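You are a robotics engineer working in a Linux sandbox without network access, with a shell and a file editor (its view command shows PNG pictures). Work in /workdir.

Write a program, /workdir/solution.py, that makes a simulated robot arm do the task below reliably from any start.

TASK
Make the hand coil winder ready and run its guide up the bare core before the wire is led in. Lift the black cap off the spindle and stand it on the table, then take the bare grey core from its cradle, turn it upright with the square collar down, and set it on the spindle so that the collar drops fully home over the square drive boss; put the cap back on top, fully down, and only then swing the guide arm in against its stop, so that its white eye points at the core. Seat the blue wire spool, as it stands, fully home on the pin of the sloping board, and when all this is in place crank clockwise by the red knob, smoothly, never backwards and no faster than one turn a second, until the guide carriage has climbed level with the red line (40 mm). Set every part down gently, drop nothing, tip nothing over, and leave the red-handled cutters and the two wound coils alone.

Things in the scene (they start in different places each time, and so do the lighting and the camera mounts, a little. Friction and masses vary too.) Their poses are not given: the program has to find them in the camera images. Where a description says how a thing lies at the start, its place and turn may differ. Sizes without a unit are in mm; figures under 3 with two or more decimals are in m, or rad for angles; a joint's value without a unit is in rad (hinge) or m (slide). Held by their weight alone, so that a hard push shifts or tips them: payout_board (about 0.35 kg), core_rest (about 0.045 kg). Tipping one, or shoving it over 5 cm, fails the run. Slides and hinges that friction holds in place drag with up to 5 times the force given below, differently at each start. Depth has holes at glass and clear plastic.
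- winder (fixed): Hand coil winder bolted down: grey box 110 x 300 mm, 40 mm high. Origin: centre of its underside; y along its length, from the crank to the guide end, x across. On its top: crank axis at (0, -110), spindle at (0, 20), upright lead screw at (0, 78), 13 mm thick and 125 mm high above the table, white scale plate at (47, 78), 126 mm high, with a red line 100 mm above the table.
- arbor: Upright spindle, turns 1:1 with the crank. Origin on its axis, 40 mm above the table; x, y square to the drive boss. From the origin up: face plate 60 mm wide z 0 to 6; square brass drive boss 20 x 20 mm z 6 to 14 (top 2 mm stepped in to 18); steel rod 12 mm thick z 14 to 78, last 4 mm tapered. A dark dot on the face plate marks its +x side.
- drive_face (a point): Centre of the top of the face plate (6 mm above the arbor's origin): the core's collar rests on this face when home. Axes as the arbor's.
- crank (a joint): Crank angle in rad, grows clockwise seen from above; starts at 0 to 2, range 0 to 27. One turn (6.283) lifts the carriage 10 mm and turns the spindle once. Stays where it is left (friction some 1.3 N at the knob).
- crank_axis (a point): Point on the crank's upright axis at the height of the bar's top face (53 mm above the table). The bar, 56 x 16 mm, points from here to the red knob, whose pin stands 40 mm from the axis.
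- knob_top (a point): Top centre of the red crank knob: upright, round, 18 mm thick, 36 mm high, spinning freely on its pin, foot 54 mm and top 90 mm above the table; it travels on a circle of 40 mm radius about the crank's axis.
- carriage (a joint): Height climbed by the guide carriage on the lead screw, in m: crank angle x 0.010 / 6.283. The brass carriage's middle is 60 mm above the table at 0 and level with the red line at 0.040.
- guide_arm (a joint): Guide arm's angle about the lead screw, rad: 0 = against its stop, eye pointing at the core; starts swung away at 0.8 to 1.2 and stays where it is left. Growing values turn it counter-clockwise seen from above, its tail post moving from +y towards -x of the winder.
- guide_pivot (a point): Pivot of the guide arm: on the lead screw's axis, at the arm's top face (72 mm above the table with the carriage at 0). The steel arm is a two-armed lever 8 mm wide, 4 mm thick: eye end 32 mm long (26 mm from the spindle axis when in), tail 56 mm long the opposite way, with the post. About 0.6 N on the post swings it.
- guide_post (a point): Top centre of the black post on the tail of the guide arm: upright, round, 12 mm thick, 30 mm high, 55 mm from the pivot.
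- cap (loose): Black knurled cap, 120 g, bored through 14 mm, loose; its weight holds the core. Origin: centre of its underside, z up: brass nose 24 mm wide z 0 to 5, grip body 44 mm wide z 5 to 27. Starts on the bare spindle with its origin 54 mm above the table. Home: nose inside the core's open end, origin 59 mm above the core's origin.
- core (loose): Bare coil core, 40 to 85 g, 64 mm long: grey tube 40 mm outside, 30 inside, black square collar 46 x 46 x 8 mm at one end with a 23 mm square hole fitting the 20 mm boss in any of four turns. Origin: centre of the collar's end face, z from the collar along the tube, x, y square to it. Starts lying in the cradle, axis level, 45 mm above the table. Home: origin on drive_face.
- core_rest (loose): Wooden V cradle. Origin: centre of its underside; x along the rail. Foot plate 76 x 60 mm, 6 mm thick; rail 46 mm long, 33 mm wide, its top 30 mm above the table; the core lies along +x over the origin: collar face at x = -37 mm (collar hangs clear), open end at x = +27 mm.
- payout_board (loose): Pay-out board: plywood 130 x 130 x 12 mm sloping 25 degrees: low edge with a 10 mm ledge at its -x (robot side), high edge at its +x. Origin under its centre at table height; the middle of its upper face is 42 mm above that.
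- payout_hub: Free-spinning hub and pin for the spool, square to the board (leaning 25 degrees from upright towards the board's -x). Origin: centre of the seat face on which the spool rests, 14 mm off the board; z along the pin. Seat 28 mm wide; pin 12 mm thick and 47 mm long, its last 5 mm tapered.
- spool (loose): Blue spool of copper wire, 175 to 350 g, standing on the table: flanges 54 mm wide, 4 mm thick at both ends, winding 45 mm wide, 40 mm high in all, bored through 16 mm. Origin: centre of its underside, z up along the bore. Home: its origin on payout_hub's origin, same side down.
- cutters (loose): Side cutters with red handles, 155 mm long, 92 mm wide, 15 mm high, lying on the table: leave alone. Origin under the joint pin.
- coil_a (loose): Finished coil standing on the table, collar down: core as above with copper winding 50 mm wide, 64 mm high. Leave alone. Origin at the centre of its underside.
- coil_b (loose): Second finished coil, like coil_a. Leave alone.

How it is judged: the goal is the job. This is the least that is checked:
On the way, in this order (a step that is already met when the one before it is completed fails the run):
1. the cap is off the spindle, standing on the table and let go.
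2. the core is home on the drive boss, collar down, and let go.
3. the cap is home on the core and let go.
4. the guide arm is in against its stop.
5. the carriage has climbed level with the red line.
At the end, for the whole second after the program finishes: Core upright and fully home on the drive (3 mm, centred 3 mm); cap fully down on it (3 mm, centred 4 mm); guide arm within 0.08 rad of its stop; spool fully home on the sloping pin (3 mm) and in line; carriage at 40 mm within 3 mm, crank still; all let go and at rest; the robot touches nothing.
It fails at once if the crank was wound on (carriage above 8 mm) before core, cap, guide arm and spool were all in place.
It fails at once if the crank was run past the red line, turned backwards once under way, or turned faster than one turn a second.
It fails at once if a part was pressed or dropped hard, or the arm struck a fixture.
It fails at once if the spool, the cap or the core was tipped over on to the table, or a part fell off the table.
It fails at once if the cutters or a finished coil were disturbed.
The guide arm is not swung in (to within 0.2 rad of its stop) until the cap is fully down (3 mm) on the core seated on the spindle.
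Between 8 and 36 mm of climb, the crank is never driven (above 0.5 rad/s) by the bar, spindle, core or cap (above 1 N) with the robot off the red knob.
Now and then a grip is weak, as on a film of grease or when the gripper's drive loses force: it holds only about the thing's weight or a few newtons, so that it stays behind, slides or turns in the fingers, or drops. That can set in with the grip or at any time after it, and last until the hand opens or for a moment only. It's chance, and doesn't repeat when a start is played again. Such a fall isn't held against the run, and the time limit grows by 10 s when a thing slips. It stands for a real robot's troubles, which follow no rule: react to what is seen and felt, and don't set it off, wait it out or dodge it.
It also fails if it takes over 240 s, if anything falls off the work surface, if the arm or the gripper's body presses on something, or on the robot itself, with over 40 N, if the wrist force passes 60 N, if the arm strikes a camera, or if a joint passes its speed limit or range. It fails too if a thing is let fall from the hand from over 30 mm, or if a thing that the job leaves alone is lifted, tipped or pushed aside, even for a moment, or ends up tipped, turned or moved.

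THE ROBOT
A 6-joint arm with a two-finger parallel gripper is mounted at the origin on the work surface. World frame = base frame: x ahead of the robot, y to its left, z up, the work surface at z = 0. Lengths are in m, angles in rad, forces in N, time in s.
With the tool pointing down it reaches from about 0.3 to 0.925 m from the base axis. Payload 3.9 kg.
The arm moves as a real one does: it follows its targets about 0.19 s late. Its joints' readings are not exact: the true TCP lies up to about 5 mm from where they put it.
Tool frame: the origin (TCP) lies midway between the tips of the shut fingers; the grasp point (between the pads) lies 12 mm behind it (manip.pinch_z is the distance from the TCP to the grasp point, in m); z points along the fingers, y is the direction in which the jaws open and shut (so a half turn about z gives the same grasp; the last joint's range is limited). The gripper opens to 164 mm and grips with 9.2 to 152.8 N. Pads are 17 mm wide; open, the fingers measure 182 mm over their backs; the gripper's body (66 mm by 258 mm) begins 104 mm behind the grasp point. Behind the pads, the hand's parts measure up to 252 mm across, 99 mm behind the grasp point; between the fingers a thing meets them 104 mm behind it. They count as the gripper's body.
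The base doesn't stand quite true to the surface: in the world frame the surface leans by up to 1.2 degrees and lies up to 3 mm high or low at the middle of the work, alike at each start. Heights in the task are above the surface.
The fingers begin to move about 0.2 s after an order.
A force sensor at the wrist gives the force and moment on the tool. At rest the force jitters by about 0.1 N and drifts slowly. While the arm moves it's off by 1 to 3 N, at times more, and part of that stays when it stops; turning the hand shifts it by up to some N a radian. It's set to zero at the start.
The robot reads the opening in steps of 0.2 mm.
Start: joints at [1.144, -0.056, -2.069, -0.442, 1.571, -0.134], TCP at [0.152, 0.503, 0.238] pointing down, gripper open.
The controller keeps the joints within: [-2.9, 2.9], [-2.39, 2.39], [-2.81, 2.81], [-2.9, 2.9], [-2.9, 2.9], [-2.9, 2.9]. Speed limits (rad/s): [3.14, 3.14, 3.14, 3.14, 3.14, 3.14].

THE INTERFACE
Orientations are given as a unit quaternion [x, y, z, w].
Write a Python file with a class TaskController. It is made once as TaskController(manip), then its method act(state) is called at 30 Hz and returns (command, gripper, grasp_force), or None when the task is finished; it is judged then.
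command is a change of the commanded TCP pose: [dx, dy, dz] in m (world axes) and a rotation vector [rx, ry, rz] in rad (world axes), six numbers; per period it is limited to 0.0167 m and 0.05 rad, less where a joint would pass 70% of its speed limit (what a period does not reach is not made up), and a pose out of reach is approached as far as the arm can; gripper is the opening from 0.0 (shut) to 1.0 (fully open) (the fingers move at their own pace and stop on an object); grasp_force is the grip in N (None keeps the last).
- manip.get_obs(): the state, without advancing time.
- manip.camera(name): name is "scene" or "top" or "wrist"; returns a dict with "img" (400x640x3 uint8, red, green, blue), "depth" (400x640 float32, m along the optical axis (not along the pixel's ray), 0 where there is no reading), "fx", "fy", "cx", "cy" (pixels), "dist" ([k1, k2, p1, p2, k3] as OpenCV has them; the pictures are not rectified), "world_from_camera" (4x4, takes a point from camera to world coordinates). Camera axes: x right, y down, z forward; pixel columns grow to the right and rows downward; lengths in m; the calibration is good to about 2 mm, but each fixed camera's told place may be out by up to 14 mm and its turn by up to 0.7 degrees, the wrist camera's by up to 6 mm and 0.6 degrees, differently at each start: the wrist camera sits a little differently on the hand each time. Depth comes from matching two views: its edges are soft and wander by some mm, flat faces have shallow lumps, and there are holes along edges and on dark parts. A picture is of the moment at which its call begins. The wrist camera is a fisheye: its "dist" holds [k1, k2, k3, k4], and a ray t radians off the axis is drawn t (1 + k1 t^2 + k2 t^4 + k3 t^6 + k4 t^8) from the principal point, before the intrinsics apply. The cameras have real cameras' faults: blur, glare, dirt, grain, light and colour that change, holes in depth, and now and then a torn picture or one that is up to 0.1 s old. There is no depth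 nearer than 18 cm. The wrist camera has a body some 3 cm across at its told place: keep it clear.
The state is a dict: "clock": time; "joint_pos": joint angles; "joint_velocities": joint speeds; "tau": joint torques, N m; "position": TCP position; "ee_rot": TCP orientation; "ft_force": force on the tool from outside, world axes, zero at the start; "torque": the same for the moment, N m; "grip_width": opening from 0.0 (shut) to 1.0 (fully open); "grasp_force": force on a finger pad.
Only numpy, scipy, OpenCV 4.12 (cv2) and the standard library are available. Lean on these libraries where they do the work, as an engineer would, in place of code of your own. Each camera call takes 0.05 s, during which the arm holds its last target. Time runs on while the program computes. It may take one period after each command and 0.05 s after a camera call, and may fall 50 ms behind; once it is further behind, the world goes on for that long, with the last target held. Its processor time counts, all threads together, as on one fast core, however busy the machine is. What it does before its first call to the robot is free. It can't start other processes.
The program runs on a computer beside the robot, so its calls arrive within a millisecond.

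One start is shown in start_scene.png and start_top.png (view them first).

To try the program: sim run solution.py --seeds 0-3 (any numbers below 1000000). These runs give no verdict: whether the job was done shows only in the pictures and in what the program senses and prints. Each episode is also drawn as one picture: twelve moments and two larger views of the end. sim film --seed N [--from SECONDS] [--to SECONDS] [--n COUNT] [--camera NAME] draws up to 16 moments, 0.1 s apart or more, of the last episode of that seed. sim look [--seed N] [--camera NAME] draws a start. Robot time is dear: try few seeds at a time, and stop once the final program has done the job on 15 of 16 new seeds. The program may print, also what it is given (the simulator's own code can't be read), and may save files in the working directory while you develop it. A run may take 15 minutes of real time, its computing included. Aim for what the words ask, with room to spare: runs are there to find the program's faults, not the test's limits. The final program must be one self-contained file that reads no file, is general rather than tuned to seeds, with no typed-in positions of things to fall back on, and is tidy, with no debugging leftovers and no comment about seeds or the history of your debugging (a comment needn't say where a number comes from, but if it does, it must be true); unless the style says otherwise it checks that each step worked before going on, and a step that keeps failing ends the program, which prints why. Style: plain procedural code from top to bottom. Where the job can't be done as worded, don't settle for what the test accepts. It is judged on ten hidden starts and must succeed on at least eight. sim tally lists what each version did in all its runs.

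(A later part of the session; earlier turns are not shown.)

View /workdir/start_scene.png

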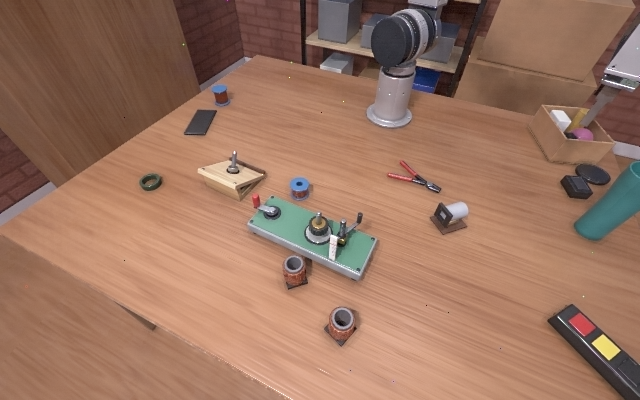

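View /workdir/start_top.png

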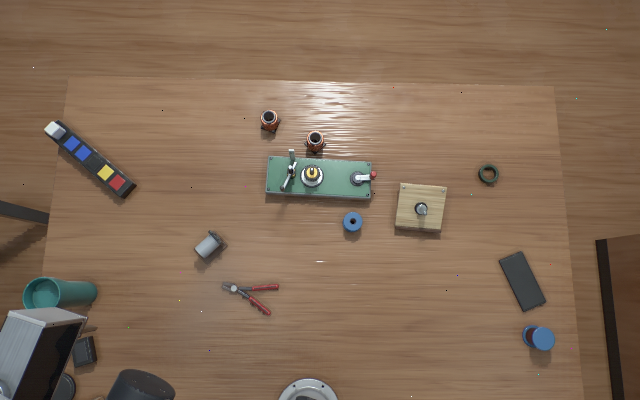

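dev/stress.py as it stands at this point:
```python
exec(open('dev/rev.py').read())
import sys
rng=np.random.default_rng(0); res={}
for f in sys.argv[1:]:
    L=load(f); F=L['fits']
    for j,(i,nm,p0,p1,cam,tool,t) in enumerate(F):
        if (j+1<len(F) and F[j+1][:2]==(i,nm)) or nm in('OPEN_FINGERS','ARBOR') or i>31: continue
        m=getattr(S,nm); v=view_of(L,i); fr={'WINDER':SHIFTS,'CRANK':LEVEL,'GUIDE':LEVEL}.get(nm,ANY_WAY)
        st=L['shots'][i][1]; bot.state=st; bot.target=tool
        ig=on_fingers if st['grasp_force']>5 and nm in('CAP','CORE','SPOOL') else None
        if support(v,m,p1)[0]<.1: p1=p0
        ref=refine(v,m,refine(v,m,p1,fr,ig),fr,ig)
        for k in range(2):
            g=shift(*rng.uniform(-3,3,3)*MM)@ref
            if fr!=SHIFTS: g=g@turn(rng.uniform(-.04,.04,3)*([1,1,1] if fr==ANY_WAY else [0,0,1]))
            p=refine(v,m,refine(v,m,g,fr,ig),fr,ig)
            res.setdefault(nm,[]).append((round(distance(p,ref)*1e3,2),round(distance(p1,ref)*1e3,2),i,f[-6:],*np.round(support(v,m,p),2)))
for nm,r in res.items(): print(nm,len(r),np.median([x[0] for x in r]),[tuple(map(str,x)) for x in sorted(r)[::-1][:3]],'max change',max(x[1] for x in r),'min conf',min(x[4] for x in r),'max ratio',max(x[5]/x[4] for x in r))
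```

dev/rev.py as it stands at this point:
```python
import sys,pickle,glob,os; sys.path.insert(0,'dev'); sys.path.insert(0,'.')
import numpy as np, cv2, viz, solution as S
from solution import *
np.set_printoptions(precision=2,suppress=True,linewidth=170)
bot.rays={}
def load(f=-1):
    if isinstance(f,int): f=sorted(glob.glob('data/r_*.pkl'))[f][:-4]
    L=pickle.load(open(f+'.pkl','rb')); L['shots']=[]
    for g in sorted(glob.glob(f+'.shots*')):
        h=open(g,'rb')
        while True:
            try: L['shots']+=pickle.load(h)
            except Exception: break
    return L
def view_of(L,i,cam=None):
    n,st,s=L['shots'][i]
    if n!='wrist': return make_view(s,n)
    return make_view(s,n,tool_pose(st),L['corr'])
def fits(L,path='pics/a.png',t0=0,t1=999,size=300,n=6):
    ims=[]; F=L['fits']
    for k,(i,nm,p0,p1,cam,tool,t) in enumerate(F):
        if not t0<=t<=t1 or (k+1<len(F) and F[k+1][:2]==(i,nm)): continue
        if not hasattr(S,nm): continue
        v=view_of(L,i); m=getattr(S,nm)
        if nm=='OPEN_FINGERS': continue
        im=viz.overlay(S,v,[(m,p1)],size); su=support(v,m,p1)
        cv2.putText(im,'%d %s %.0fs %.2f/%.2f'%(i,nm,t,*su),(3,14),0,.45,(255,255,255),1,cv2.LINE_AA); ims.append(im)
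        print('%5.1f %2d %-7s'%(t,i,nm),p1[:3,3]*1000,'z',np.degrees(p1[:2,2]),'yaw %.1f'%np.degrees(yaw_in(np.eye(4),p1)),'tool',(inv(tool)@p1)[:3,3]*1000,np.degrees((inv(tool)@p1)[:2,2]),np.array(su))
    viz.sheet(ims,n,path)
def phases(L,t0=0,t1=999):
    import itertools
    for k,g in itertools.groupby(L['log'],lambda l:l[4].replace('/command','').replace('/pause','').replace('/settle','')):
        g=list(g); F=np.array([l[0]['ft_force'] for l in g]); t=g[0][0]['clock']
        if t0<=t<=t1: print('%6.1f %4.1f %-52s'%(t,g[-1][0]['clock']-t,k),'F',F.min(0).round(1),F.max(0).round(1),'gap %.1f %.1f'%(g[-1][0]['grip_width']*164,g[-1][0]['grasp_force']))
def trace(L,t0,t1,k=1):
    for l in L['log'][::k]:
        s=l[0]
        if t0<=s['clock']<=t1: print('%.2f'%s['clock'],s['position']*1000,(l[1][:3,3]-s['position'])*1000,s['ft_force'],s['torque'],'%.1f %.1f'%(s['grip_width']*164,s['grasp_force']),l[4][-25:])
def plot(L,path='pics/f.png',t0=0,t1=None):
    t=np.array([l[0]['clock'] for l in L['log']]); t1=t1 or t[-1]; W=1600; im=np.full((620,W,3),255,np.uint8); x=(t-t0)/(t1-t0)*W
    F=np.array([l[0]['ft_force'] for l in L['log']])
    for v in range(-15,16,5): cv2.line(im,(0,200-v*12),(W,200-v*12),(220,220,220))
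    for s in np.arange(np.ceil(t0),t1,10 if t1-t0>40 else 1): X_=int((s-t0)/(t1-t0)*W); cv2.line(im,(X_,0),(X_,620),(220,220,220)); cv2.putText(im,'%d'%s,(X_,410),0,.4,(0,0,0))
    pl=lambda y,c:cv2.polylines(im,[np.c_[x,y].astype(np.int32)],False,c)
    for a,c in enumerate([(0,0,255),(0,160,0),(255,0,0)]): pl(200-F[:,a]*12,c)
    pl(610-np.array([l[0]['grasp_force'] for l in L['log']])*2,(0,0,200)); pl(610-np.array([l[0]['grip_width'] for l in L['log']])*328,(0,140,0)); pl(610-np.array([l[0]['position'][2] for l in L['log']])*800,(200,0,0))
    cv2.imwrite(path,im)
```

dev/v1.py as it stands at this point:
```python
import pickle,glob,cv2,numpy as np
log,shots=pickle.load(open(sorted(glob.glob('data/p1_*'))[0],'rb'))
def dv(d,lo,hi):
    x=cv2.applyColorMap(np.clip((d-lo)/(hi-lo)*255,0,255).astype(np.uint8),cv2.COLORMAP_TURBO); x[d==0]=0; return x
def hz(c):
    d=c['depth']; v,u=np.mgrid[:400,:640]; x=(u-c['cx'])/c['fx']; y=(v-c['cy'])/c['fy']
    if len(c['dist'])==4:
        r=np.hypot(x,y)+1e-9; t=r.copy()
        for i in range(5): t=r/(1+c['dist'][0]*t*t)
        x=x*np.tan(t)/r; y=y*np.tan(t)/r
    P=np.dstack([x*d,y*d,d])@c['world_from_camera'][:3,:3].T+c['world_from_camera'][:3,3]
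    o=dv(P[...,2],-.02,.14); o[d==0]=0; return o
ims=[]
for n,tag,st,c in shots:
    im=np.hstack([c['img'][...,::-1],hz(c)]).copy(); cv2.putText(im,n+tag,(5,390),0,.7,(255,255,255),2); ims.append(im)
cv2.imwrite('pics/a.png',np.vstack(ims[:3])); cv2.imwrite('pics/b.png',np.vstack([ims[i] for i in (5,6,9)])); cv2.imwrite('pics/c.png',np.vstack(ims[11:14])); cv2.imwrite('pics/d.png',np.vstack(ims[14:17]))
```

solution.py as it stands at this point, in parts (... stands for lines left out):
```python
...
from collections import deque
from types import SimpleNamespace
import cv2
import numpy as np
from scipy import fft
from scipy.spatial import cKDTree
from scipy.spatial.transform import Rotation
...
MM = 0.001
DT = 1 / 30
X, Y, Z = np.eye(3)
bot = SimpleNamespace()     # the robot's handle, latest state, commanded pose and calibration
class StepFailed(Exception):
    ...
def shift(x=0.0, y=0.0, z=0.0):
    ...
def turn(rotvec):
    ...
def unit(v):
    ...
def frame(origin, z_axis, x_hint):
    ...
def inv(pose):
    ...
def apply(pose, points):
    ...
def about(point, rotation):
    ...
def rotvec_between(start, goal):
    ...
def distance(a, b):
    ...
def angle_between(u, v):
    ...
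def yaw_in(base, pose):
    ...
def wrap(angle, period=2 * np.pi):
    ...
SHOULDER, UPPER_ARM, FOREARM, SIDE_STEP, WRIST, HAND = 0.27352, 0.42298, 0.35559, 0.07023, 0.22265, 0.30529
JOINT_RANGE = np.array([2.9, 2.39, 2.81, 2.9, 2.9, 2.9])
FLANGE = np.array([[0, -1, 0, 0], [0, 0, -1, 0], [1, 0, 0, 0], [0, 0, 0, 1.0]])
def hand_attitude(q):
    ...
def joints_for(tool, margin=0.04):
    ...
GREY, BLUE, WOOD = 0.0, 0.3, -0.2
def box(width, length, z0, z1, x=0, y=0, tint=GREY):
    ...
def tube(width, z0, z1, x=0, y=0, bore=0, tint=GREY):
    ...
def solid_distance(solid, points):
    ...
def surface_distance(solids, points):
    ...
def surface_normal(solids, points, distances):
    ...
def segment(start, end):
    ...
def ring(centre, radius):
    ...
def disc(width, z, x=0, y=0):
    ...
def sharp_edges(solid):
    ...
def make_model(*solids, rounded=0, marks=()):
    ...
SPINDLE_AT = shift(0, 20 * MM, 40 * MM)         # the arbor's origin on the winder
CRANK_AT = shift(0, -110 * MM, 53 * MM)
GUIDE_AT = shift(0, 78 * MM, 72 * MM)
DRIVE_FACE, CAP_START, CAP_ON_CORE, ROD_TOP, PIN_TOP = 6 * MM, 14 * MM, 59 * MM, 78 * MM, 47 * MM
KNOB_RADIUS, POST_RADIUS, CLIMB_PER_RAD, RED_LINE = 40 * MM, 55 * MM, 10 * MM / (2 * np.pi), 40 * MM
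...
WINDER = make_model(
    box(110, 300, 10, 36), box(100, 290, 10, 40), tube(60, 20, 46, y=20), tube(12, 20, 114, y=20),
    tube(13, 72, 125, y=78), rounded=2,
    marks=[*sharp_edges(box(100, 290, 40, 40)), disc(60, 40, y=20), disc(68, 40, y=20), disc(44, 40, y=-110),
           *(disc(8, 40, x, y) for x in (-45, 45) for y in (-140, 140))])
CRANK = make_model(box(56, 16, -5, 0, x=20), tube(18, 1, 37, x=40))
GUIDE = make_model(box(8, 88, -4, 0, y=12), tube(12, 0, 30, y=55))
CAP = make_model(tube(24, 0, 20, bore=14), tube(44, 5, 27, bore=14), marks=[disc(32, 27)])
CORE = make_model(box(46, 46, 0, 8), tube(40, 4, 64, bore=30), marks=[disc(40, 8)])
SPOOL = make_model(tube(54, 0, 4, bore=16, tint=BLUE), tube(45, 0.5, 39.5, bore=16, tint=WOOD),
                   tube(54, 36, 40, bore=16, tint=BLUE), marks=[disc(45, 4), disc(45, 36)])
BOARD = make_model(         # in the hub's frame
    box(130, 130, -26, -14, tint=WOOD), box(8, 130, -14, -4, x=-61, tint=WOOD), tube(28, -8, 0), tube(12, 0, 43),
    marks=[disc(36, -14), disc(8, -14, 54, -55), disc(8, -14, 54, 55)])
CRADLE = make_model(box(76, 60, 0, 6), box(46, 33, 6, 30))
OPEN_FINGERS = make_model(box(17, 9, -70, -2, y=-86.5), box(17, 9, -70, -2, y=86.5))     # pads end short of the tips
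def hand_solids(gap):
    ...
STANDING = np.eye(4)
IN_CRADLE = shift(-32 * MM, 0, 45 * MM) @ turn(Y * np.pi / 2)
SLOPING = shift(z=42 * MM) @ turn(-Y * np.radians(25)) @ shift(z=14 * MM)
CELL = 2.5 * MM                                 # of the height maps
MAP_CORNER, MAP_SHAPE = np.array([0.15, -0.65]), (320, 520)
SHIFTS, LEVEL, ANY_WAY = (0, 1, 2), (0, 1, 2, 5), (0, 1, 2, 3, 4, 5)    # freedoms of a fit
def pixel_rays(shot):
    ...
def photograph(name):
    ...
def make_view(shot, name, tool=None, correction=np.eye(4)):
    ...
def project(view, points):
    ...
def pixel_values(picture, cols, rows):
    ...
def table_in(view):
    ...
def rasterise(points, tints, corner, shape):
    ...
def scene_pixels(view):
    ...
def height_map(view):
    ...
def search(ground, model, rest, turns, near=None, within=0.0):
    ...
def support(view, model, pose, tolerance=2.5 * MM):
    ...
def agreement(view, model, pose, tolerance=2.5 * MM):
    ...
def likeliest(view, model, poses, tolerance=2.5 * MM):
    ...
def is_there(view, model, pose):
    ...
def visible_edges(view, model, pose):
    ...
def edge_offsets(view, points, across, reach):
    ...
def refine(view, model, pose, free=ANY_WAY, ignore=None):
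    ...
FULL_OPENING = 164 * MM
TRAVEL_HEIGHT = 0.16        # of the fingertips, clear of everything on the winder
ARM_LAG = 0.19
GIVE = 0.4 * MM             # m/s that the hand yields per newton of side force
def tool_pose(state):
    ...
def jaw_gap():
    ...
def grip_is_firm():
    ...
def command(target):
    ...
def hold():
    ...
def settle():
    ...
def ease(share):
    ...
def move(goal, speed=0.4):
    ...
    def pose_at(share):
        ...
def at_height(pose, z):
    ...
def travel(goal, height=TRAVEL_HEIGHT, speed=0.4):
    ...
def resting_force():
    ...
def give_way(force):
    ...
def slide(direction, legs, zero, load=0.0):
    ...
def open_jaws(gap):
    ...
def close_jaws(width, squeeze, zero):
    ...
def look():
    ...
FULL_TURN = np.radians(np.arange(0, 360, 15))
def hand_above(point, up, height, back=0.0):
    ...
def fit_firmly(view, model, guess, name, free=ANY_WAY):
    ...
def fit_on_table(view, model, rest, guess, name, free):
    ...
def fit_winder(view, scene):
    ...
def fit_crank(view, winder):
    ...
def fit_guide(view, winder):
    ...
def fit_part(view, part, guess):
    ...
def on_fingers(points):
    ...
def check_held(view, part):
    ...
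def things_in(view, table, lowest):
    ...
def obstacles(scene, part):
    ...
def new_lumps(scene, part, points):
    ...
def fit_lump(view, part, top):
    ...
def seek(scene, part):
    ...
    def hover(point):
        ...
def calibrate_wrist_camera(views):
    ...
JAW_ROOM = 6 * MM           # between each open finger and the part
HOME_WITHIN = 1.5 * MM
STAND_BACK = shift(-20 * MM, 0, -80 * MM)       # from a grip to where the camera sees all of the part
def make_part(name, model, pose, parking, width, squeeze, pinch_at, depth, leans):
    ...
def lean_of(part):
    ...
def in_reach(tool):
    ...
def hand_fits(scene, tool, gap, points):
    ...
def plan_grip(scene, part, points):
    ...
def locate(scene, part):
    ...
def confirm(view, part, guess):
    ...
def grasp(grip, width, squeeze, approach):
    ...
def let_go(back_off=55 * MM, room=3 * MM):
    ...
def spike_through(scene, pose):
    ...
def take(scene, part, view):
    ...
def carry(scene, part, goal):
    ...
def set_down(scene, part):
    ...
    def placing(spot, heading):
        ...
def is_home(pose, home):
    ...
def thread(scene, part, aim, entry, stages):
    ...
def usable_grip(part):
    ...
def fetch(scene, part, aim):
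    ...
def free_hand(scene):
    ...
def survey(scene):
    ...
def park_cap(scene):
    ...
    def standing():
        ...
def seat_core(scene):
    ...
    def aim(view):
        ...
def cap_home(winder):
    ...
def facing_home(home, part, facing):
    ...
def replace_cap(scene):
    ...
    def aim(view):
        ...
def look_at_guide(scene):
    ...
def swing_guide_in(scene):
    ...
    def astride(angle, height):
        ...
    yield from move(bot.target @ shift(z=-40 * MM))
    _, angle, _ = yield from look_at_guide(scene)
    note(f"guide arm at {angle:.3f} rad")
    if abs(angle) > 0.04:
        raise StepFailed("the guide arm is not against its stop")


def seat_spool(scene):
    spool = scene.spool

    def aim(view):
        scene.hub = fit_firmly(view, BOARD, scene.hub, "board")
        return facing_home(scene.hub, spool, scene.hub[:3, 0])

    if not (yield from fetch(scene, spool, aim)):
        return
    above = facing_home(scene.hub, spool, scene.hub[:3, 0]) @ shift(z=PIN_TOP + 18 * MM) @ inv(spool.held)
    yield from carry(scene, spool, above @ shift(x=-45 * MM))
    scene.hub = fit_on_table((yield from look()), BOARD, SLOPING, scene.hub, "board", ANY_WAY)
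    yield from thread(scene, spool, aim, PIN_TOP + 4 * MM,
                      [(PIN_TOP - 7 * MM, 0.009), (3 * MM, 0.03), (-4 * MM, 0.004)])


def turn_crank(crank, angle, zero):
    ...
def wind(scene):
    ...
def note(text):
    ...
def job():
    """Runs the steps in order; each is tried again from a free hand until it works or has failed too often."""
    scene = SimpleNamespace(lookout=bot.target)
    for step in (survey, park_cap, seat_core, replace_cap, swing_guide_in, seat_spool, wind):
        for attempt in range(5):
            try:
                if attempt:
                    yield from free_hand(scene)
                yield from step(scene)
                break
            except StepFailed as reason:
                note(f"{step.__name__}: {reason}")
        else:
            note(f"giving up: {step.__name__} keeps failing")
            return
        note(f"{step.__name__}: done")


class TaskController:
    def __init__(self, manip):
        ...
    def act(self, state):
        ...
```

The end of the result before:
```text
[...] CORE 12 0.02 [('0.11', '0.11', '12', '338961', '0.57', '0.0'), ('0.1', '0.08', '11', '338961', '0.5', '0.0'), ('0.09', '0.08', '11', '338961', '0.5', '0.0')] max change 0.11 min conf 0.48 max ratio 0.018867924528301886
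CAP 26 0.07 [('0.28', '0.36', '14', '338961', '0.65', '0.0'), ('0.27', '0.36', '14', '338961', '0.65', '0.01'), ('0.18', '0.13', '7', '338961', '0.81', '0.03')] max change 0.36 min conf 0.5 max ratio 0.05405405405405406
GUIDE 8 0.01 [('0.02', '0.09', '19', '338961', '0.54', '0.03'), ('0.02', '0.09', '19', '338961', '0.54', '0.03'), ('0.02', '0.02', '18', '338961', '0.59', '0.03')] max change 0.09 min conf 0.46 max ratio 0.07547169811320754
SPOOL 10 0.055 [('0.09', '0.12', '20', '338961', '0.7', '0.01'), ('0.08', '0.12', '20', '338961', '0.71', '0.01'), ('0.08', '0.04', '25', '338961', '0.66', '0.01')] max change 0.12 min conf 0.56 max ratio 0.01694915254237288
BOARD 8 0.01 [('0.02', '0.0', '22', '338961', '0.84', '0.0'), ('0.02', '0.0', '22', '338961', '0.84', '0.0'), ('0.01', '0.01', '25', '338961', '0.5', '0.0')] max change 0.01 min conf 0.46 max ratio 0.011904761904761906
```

```bash
cd /workdir; cat > dev/inject.py <<'EOF'

# ======== dev: drop things behind the program's back
_TC2=TaskController
class TaskController(_TC2):
    t0=None; until=0
    def act(self,state):
        r=_TC2.act(self,state)
        if r is None: return r
        where=_L['log'][-1][4]; t=state['clock']
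        if DROPS and self.t0 is None and DROPS[0][0] in where: self.t0=t
        if self.t0 is not None and t>=self.t0+DROPS[0][1]:
            note('INJECT %s at %s'%(DROPS.pop(0),np.round(state['position'],3))); self.t0=None; self.until=t+.17; self.g=state['grip_width']+.03
        if t<self.until: r=(r[0],self.g,r[2])
        return r
EOF
cat > dev/mk.sh <<'EOF'
# name, steps, drops
cd /workdir; (sed "s/for step in (survey, .*):/for step in (survey, $2):/" dev/run.py; echo "DROPS=$3"; cat dev/inject.py) > dev/$1.py
EOF
sh dev/mk.sh tA "park_cap, seat_core, replace_cap" "[('park_cap/set_down/carry',0.7),('seat_core/carry',2.0),('replace_cap/thread/move',0.1)]"
sh dev/mk.sh tB "seat_spool" "[('seat_spool/carry',1.6),('seat_spool/thread/move',0.2)]"
sh dev/mk.sh tC "park_cap, seat_core" "[('park_cap/set_down/carry',0.35),('seat_core/carry',2.9)]"
(sim run dev/tA.py --seeds 7 > /tmp/A.txt &  sleep 3; sim run dev/tB.py --seeds 8 > /tmp/B.txt & sleep 3; sim run dev/tC.py --seeds 9 > /tmp/C.txt & wait); cat /tmp/[ABC].txt
```

```text
seed 7: ran (22.97 s, 2.64 s of it while the program computed)
  peaks (forces smoothed over 0.04 s; joint_speed as a share of its limit): {'wrist_N': 2.06, 'joint_speed': 0.41}
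  printed:
       8.3 s  survey: done
      16.3 s  INJECT ('park_cap/set_down/carry', 0.7) at [0.619 0.008 0.15 ]
      17.0 s  park_cap: the cap slipped out of the fingers
      20.2 s  park_cap: there is no room to grip the cap
      21.5 s  park_cap: there is no room to grip the cap
      21.6 s  park_cap: there is no room to grip the cap
      21.7 s  park_cap: there is no room to grip the cap
      21.7 s  giving up: park_cap keeps failing
    saved /workdir/data/r_1799223155_325555
seed 7 drawn, picture: /workdir/pics/film_10_7.png
1 run
seed 8: ran (60.07 s, 4.35 s of it while the program computed)
  peaks (forces smoothed over 0.04 s; joint_speed as a share of its limit): {'wrist_N': 4.42, 'joint_speed': 0.43}
  printed:
       7.7 s  survey: done
      15.5 s  INJECT ('seat_spool/carry', 1.6) at [ 0.422 -0.154  0.151]
      16.2 s  seat_spool: the spool slipped out of the fingers
      36.9 s  INJECT ('seat_spool/thread/move', 0.2) at [ 0.381 -0.286  0.127]
      37.7 s  seat_spool: the spool slipped out of the fingers
      58.5 s  seat_spool: done
    saved /workdir/data/r_1799223160_346688
seed 8 drawn, picture: /workdir/pics/film_11_8.png
1 run
seed 9: ran (20.52 s, 1.86 s of it while the program computed)
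  peaks (forces smoothed over 0.04 s; joint_speed as a share of its limit): {'wrist_N': 2.07, 'joint_speed': 0.41}
  printed:
       7.6 s  survey: done
      14.9 s  INJECT ('park_cap/set_down/carry', 0.35) at [0.647 0.017 0.147]
      15.6 s  park_cap: the cap slipped out of the fingers
      18.0 s  park_cap: there is no room to grip the cap
      19.0 s  park_cap: there is no room to grip the cap
      19.1 s  park_cap: there is no room to grip the cap
      19.2 s  park_cap: there is no room to grip the cap
      19.2 s  giving up: park_cap keeps failing
    saved /workdir/data/r_1799223163_366673
seed 9 drawn, picture: /workdir/pics/film_12_9.png
1 run
```

```bash
cd /workdir; python3 - <<'EOF'
exec(open('dev/rev.py').read())
ims=[]
for f in ('r_1799223155_325555','r_1799223163_366673'):
    L=load('data/'+f); fits(L,t0=16); ims.append(L['shots'][-1][2]['img'][...,::-1]); t=L['notes'][1][0]; trace(L,t,t+.9,2)
cv2.imwrite('pics/a.png',np.hstack(ims))
L=load('data/r_1799223160_346688'); fits(L,'pics/b.png',t0=16,size=240,n=7)
EOF
sim film --seed 7 --from 16 --to 17.6 --n 8 --camera scene
```

View /workdir/pics/a.png

View /workdir/pics/b.png

View /workdir/pics/film_10_7.png

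```text
 19.1  6 CAP     [667.51  12.37  76.77] z [-2.8   6.29] yaw -45.5 tool [  34.82 -156.48   84.46] [-5.59  2.95] [0.03 0.71]
 20.2  7 CAP     [442.13  36.92  30.98] z [ 0.07 -0.84] yaw 180.0 tool [ 29.51   0.46 129.03] [0.42 0.23] [0.71 0.01]
16.37 [611.25   9.68 149.74] [-53.45  10.45  -0.92] [-0.62 -0.8  -2.85] [-0.05 -0.08 -0.01] 43.7 40.0 carry/travel/move/command
16.43 [595.13  13.04 149.89] [-53.2   10.33  -1.08] [ 0.14 -0.96 -0.85] [-0.03 -0.02 -0.01] 43.7 40.0 carry/travel/move/command
16.50 [578.42  16.53 150.01] [-49.9   9.6  -1.2] [ 0.55  0.06 -0.12] [-0.01  0.05 -0.  ] 43.7 40.0 carry/travel/move/command
16.57 [562.08  19.92 150.1 ] [-43.75   8.29  -1.28] [-0.46  0.46  0.67] [ 0.01  0.11 -0.01] 45.5 0.0 carry/travel/move/command
16.63 [547.18  23.01 150.26] [-35.21   6.5   -1.45] [-0.22  1.16  0.63] [ 0.01  0.13 -0.  ] 47.7 0.0 carry/travel/move/command
16.70 [534.33  25.65 150.23] [-24.52   4.31  -1.42] [-0.89  0.57  0.19] [ 0.02  0.18 -0.01] 48.4 0.0 carry/travel/move/command
16.77 [524.39  27.67 150.12] [-14.57   2.29  -3.5 ] [-1.62 -0.15 -1.16] [ 0.02  0.2  -0.01] 46.8 0.0 carry/travel/move/command
16.83 [517.9   28.93 149.88] [-8.09  1.03 -9.69] [-1.98  0.48  0.5 ] [ 0.02  0.18 -0.01] 39.4 0.0 carry/travel/move/command
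16.90 [514.42  29.52 148.66] [ -4.61   0.43 -18.59] [-1.54 -0.59  1.27] [ 0.01  0.12 -0.01] 30.0 0.0 carry/travel/move/command
16.97 [512.76  29.78 145.47] [ -2.95   0.18 -28.41] [-0.91  0.24  1.41] [-0.01  0.07 -0.01] 20.2 0.0 carry/travel/move/command
17.03 [512.04  29.89 139.14] [ -2.23   0.07 -22.08] [-0.44  0.25  1.26] [-0.01  0.04 -0.01] 10.3 0.0 nd/open_jaws/hold/command
17.10 [511.26  29.96 130.67] [ -1.45  -0.   -13.6 ] [ 0.06  0.25 -1.52] [-0.    0.03 -0.01] 2.7 0.0 nd/open_jaws/hold/command
17.17 [510.45  30.02 124.37] [-0.63 -0.06 -7.3 ] [-0.44 -1.02 -0.74] [-0.01  0.04 -0.01] 0.7 0.0 nd/open_jaws/hold/command
17.23 [510.23  30.   121.  ] [-0.41 -0.05 -3.94] [-0.15 -0.52 -0.26] [-0.    0.03 -0.  ] 2.2 0.0 nd/open_jaws/hold/command
 17.2  6 CAP     [662.8   13.48  52.98] z [2.53 1.33] yaw -10.8 tool [  54.2 -130.6  108.2] [-0.61 -2.92] [0.02 0.6 ]
 18.0  7 CAP     [515.87  10.75  31.06] z [ 0.41 -1.54] yaw 180.0 tool [ 30.66   0.36 128.93] [ 1.08 -0.01] [0.7  0.02]
14.93 [647.07  17.24 147.77] [-17.47   1.43   0.68] [ 0.94 -0.31 -0.91] [-0.04 -0.14  0.  ] 42.5 40.0 carry/travel/move/command
14.99 [644.    17.44 148.93] [-27.27   2.28  -0.48] [ 1.89  0.48 -0.89] [-0.04 -0.19  0.02] 42.5 40.0 carry/travel/move/command
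15.06 [637.37  17.97 148.94] [-35.98   3.    -0.49] [ 1.08  1.68 -2.03] [-0.03 -0.16  0.01] 42.5 40.0 carry/travel/move/command
15.12 [628.06  18.74 149.05] [-43.63   3.6   -0.6 ] [ 1.11  0.46 -0.06] [-0.03 -0.13  0.01] 44.3 0.0 carry/travel/move/command
15.19 [616.28  19.71 149.4 ] [-49.52   4.07  -0.95] [ 0.17 -0.55  0.5 ] [-0.02 -0.13  0.01] 46.6 0.0 carry/travel/move/command
15.26 [602.12  20.88 149.61] [-52.8    4.31  -1.16] [ 0.48 -0.2  -1.58] [-0.02 -0.09  0.01] 47.2 0.0 carry/travel/move/command
15.32 [586.36  22.19 149.77] [-53.29   4.33  -1.32] [-0.12 -0.64 -1.13] [-0.01 -0.04  0.01] 45.7 0.0 carry/travel/move/command
15.39 [569.82  23.55 149.89] [-50.96   4.12  -1.44] [-1.76 -0.68 -1.36] [-0.01  0.    0.01] 38.3 0.0 carry/travel/move/command
15.46 [553.4   24.91 149.97] [-45.91   3.68  -1.52] [-2.09 -1.01 -1.92] [-0.    0.06  0.  ] 28.9 0.0 carry/travel/move/command
15.53 [537.95  26.19 149.98] [-38.41   3.05  -1.53] [-2.29  0.3  -1.17] [0.   0.1  0.01] 19.0 0.0 carry/travel/move/command
15.59 [524.33  27.31 149.93] [-24.79   1.92  -1.48] [-2.62  0.19  1.16] [0.01 0.14 0.01] 9.2 0.0 nd/open_jaws/hold/command
15.66 [513.66  28.21 149.8 ] [-14.12   1.03  -1.35] [-3.26  0.84  0.65] [0.02 0.26 0.  ] 2.5 0.0 nd/open_jaws/hold/command
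15.72 [507.16  28.74 149.65] [-7.62  0.5  -1.2 ] [-2.25 -0.01 -0.05] [0.01 0.19 0.01] 0.7 0.0 nd/open_jaws/hold/command
15.79 [503.7   28.98 149.47] [-4.15  0.26 -1.02] [-1.47 -0.25  0.16] [0.01 0.11 0.01] 2.2 0.0 nd/open_jaws/hold/command
 19.1  6 SPOOL   [ 421.42 -121.02    6.55] z [-3.    9.38] yaw -2.5 tool [-113.84  -46.43  152.5 ] [-9.11  1.89] [0. 0.]
 27.4  8 SPOOL   [ 239.01 -170.29    5.32] z [-0.18  0.71] yaw -0.7 tool [ 29.38  -1.27 154.75] [-0.22 -0.16] [0.69 0.03]
 29.8  9 SPOOL   [ 239.07 -170.82    4.28] z [-0.15  0.76] yaw -13.9 tool [33.62  0.02 94.75] [-19.61  -0.03] [0.72 0.01]
 33.6 10 SPOOL   [ 238.99 -170.17   10.83] z [ 0.17 -0.1 ] yaw -17.9 tool [12.73 -0.16 13.98] [-18.77  -0.01] [0.61 0.01]
 36.6 11 BOARD   [ 470.86 -313.85   61.01] z [-23.93   5.18] yaw -10.7 tool [85.88  3.39 76.22] [-18.6    1.53] [0.85 0.  ]
 36.6 12 SPOOL   [ 395.12 -289.36  114.64] z [-24.27   6.36] yaw 37.3 tool [12.83 -0.29 14.03] [-19.26   0.47] [0.62 0.01]
 36.6 12 BOARD   [ 470.88 -313.8    61.  ] z [-23.94   5.23] yaw -10.7 tool [85.95  3.36 76.12] [-18.63   1.48] [0.86 0.01]
 40.9 13 SPOOL   [ 481.67 -316.49   74.76] z [-30.93   0.98] yaw 45.4 tool [ 48.92 -57.62  85.56] [-3.29 30.49] [0.05 0.86]
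 42.2 14 SPOOL   [ 305.19 -284.04    6.03] z [-0.16  0.75] yaw 0.3 tool [ 29.76   2.33 154.03] [-0.25 -0.17] [0.69 0.02]
 44.7 15 SPOOL   [ 305.1  -284.11    5.2 ] z [-0.12  0.78] yaw -12.0 tool [33.37  0.02 94.62] [-19.62  -0.06] [0.69 0.02]
 48.4 16 SPOOL   [ 305.2  -283.67   11.76] z [-0.08  0.66] yaw -16.9 tool [12.88 -0.31 13.83] [-19.51  -0.01] [0.6  0.01]
 51.8 17 BOARD   [ 471.53 -313.99   60.98] z [-23.93   5.29] yaw -10.8 tool [80.43 -0.38 75.4 ] [-19.48  -0.06] [0.86 0.  ]
 51.8 18 SPOOL   [ 399.8  -299.35  115.75] z [-23.91   4.82] yaw 53.9 tool [12.8  -0.43 13.83] [-19.37   0.39] [0.61 0.01]
 51.8 18 BOARD   [ 471.46 -314.01   61.02] z [-23.99   5.27] yaw -10.9 tool [80.43 -0.32 75.25] [-19.54  -0.04] [0.85 0.01]
 57.0 19 SPOOL   [ 471.67 -314.32   60.52] z [-24.11   5.37] yaw 52.8 tool [12.76 -0.24 13.79] [-19.52   0.32] [0.59 0.01]
 57.0 19 BOARD   [ 472.43 -313.83   60.81] z [-23.83   5.21] yaw -10.9 tool [13.43 -0.87 13.55] [-19.2    0.43] [0.46 0.  ]
 58.5 20 SPOOL   [ 469.58 -313.74   59.74] z [-23.8    5.37] yaw 46.0 tool [10.88 -0.24 69.23] [-19.23   0.25] [0.69 0.01]
 58.5 20 BOARD   [ 472.26 -313.85   61.05] z [-23.82   5.23] yaw -10.8 tool [13.64 -0.63 68.17] [-19.22   0.39] [0.5 0. ]
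picture: /workdir/pics/part_0_7.png
```

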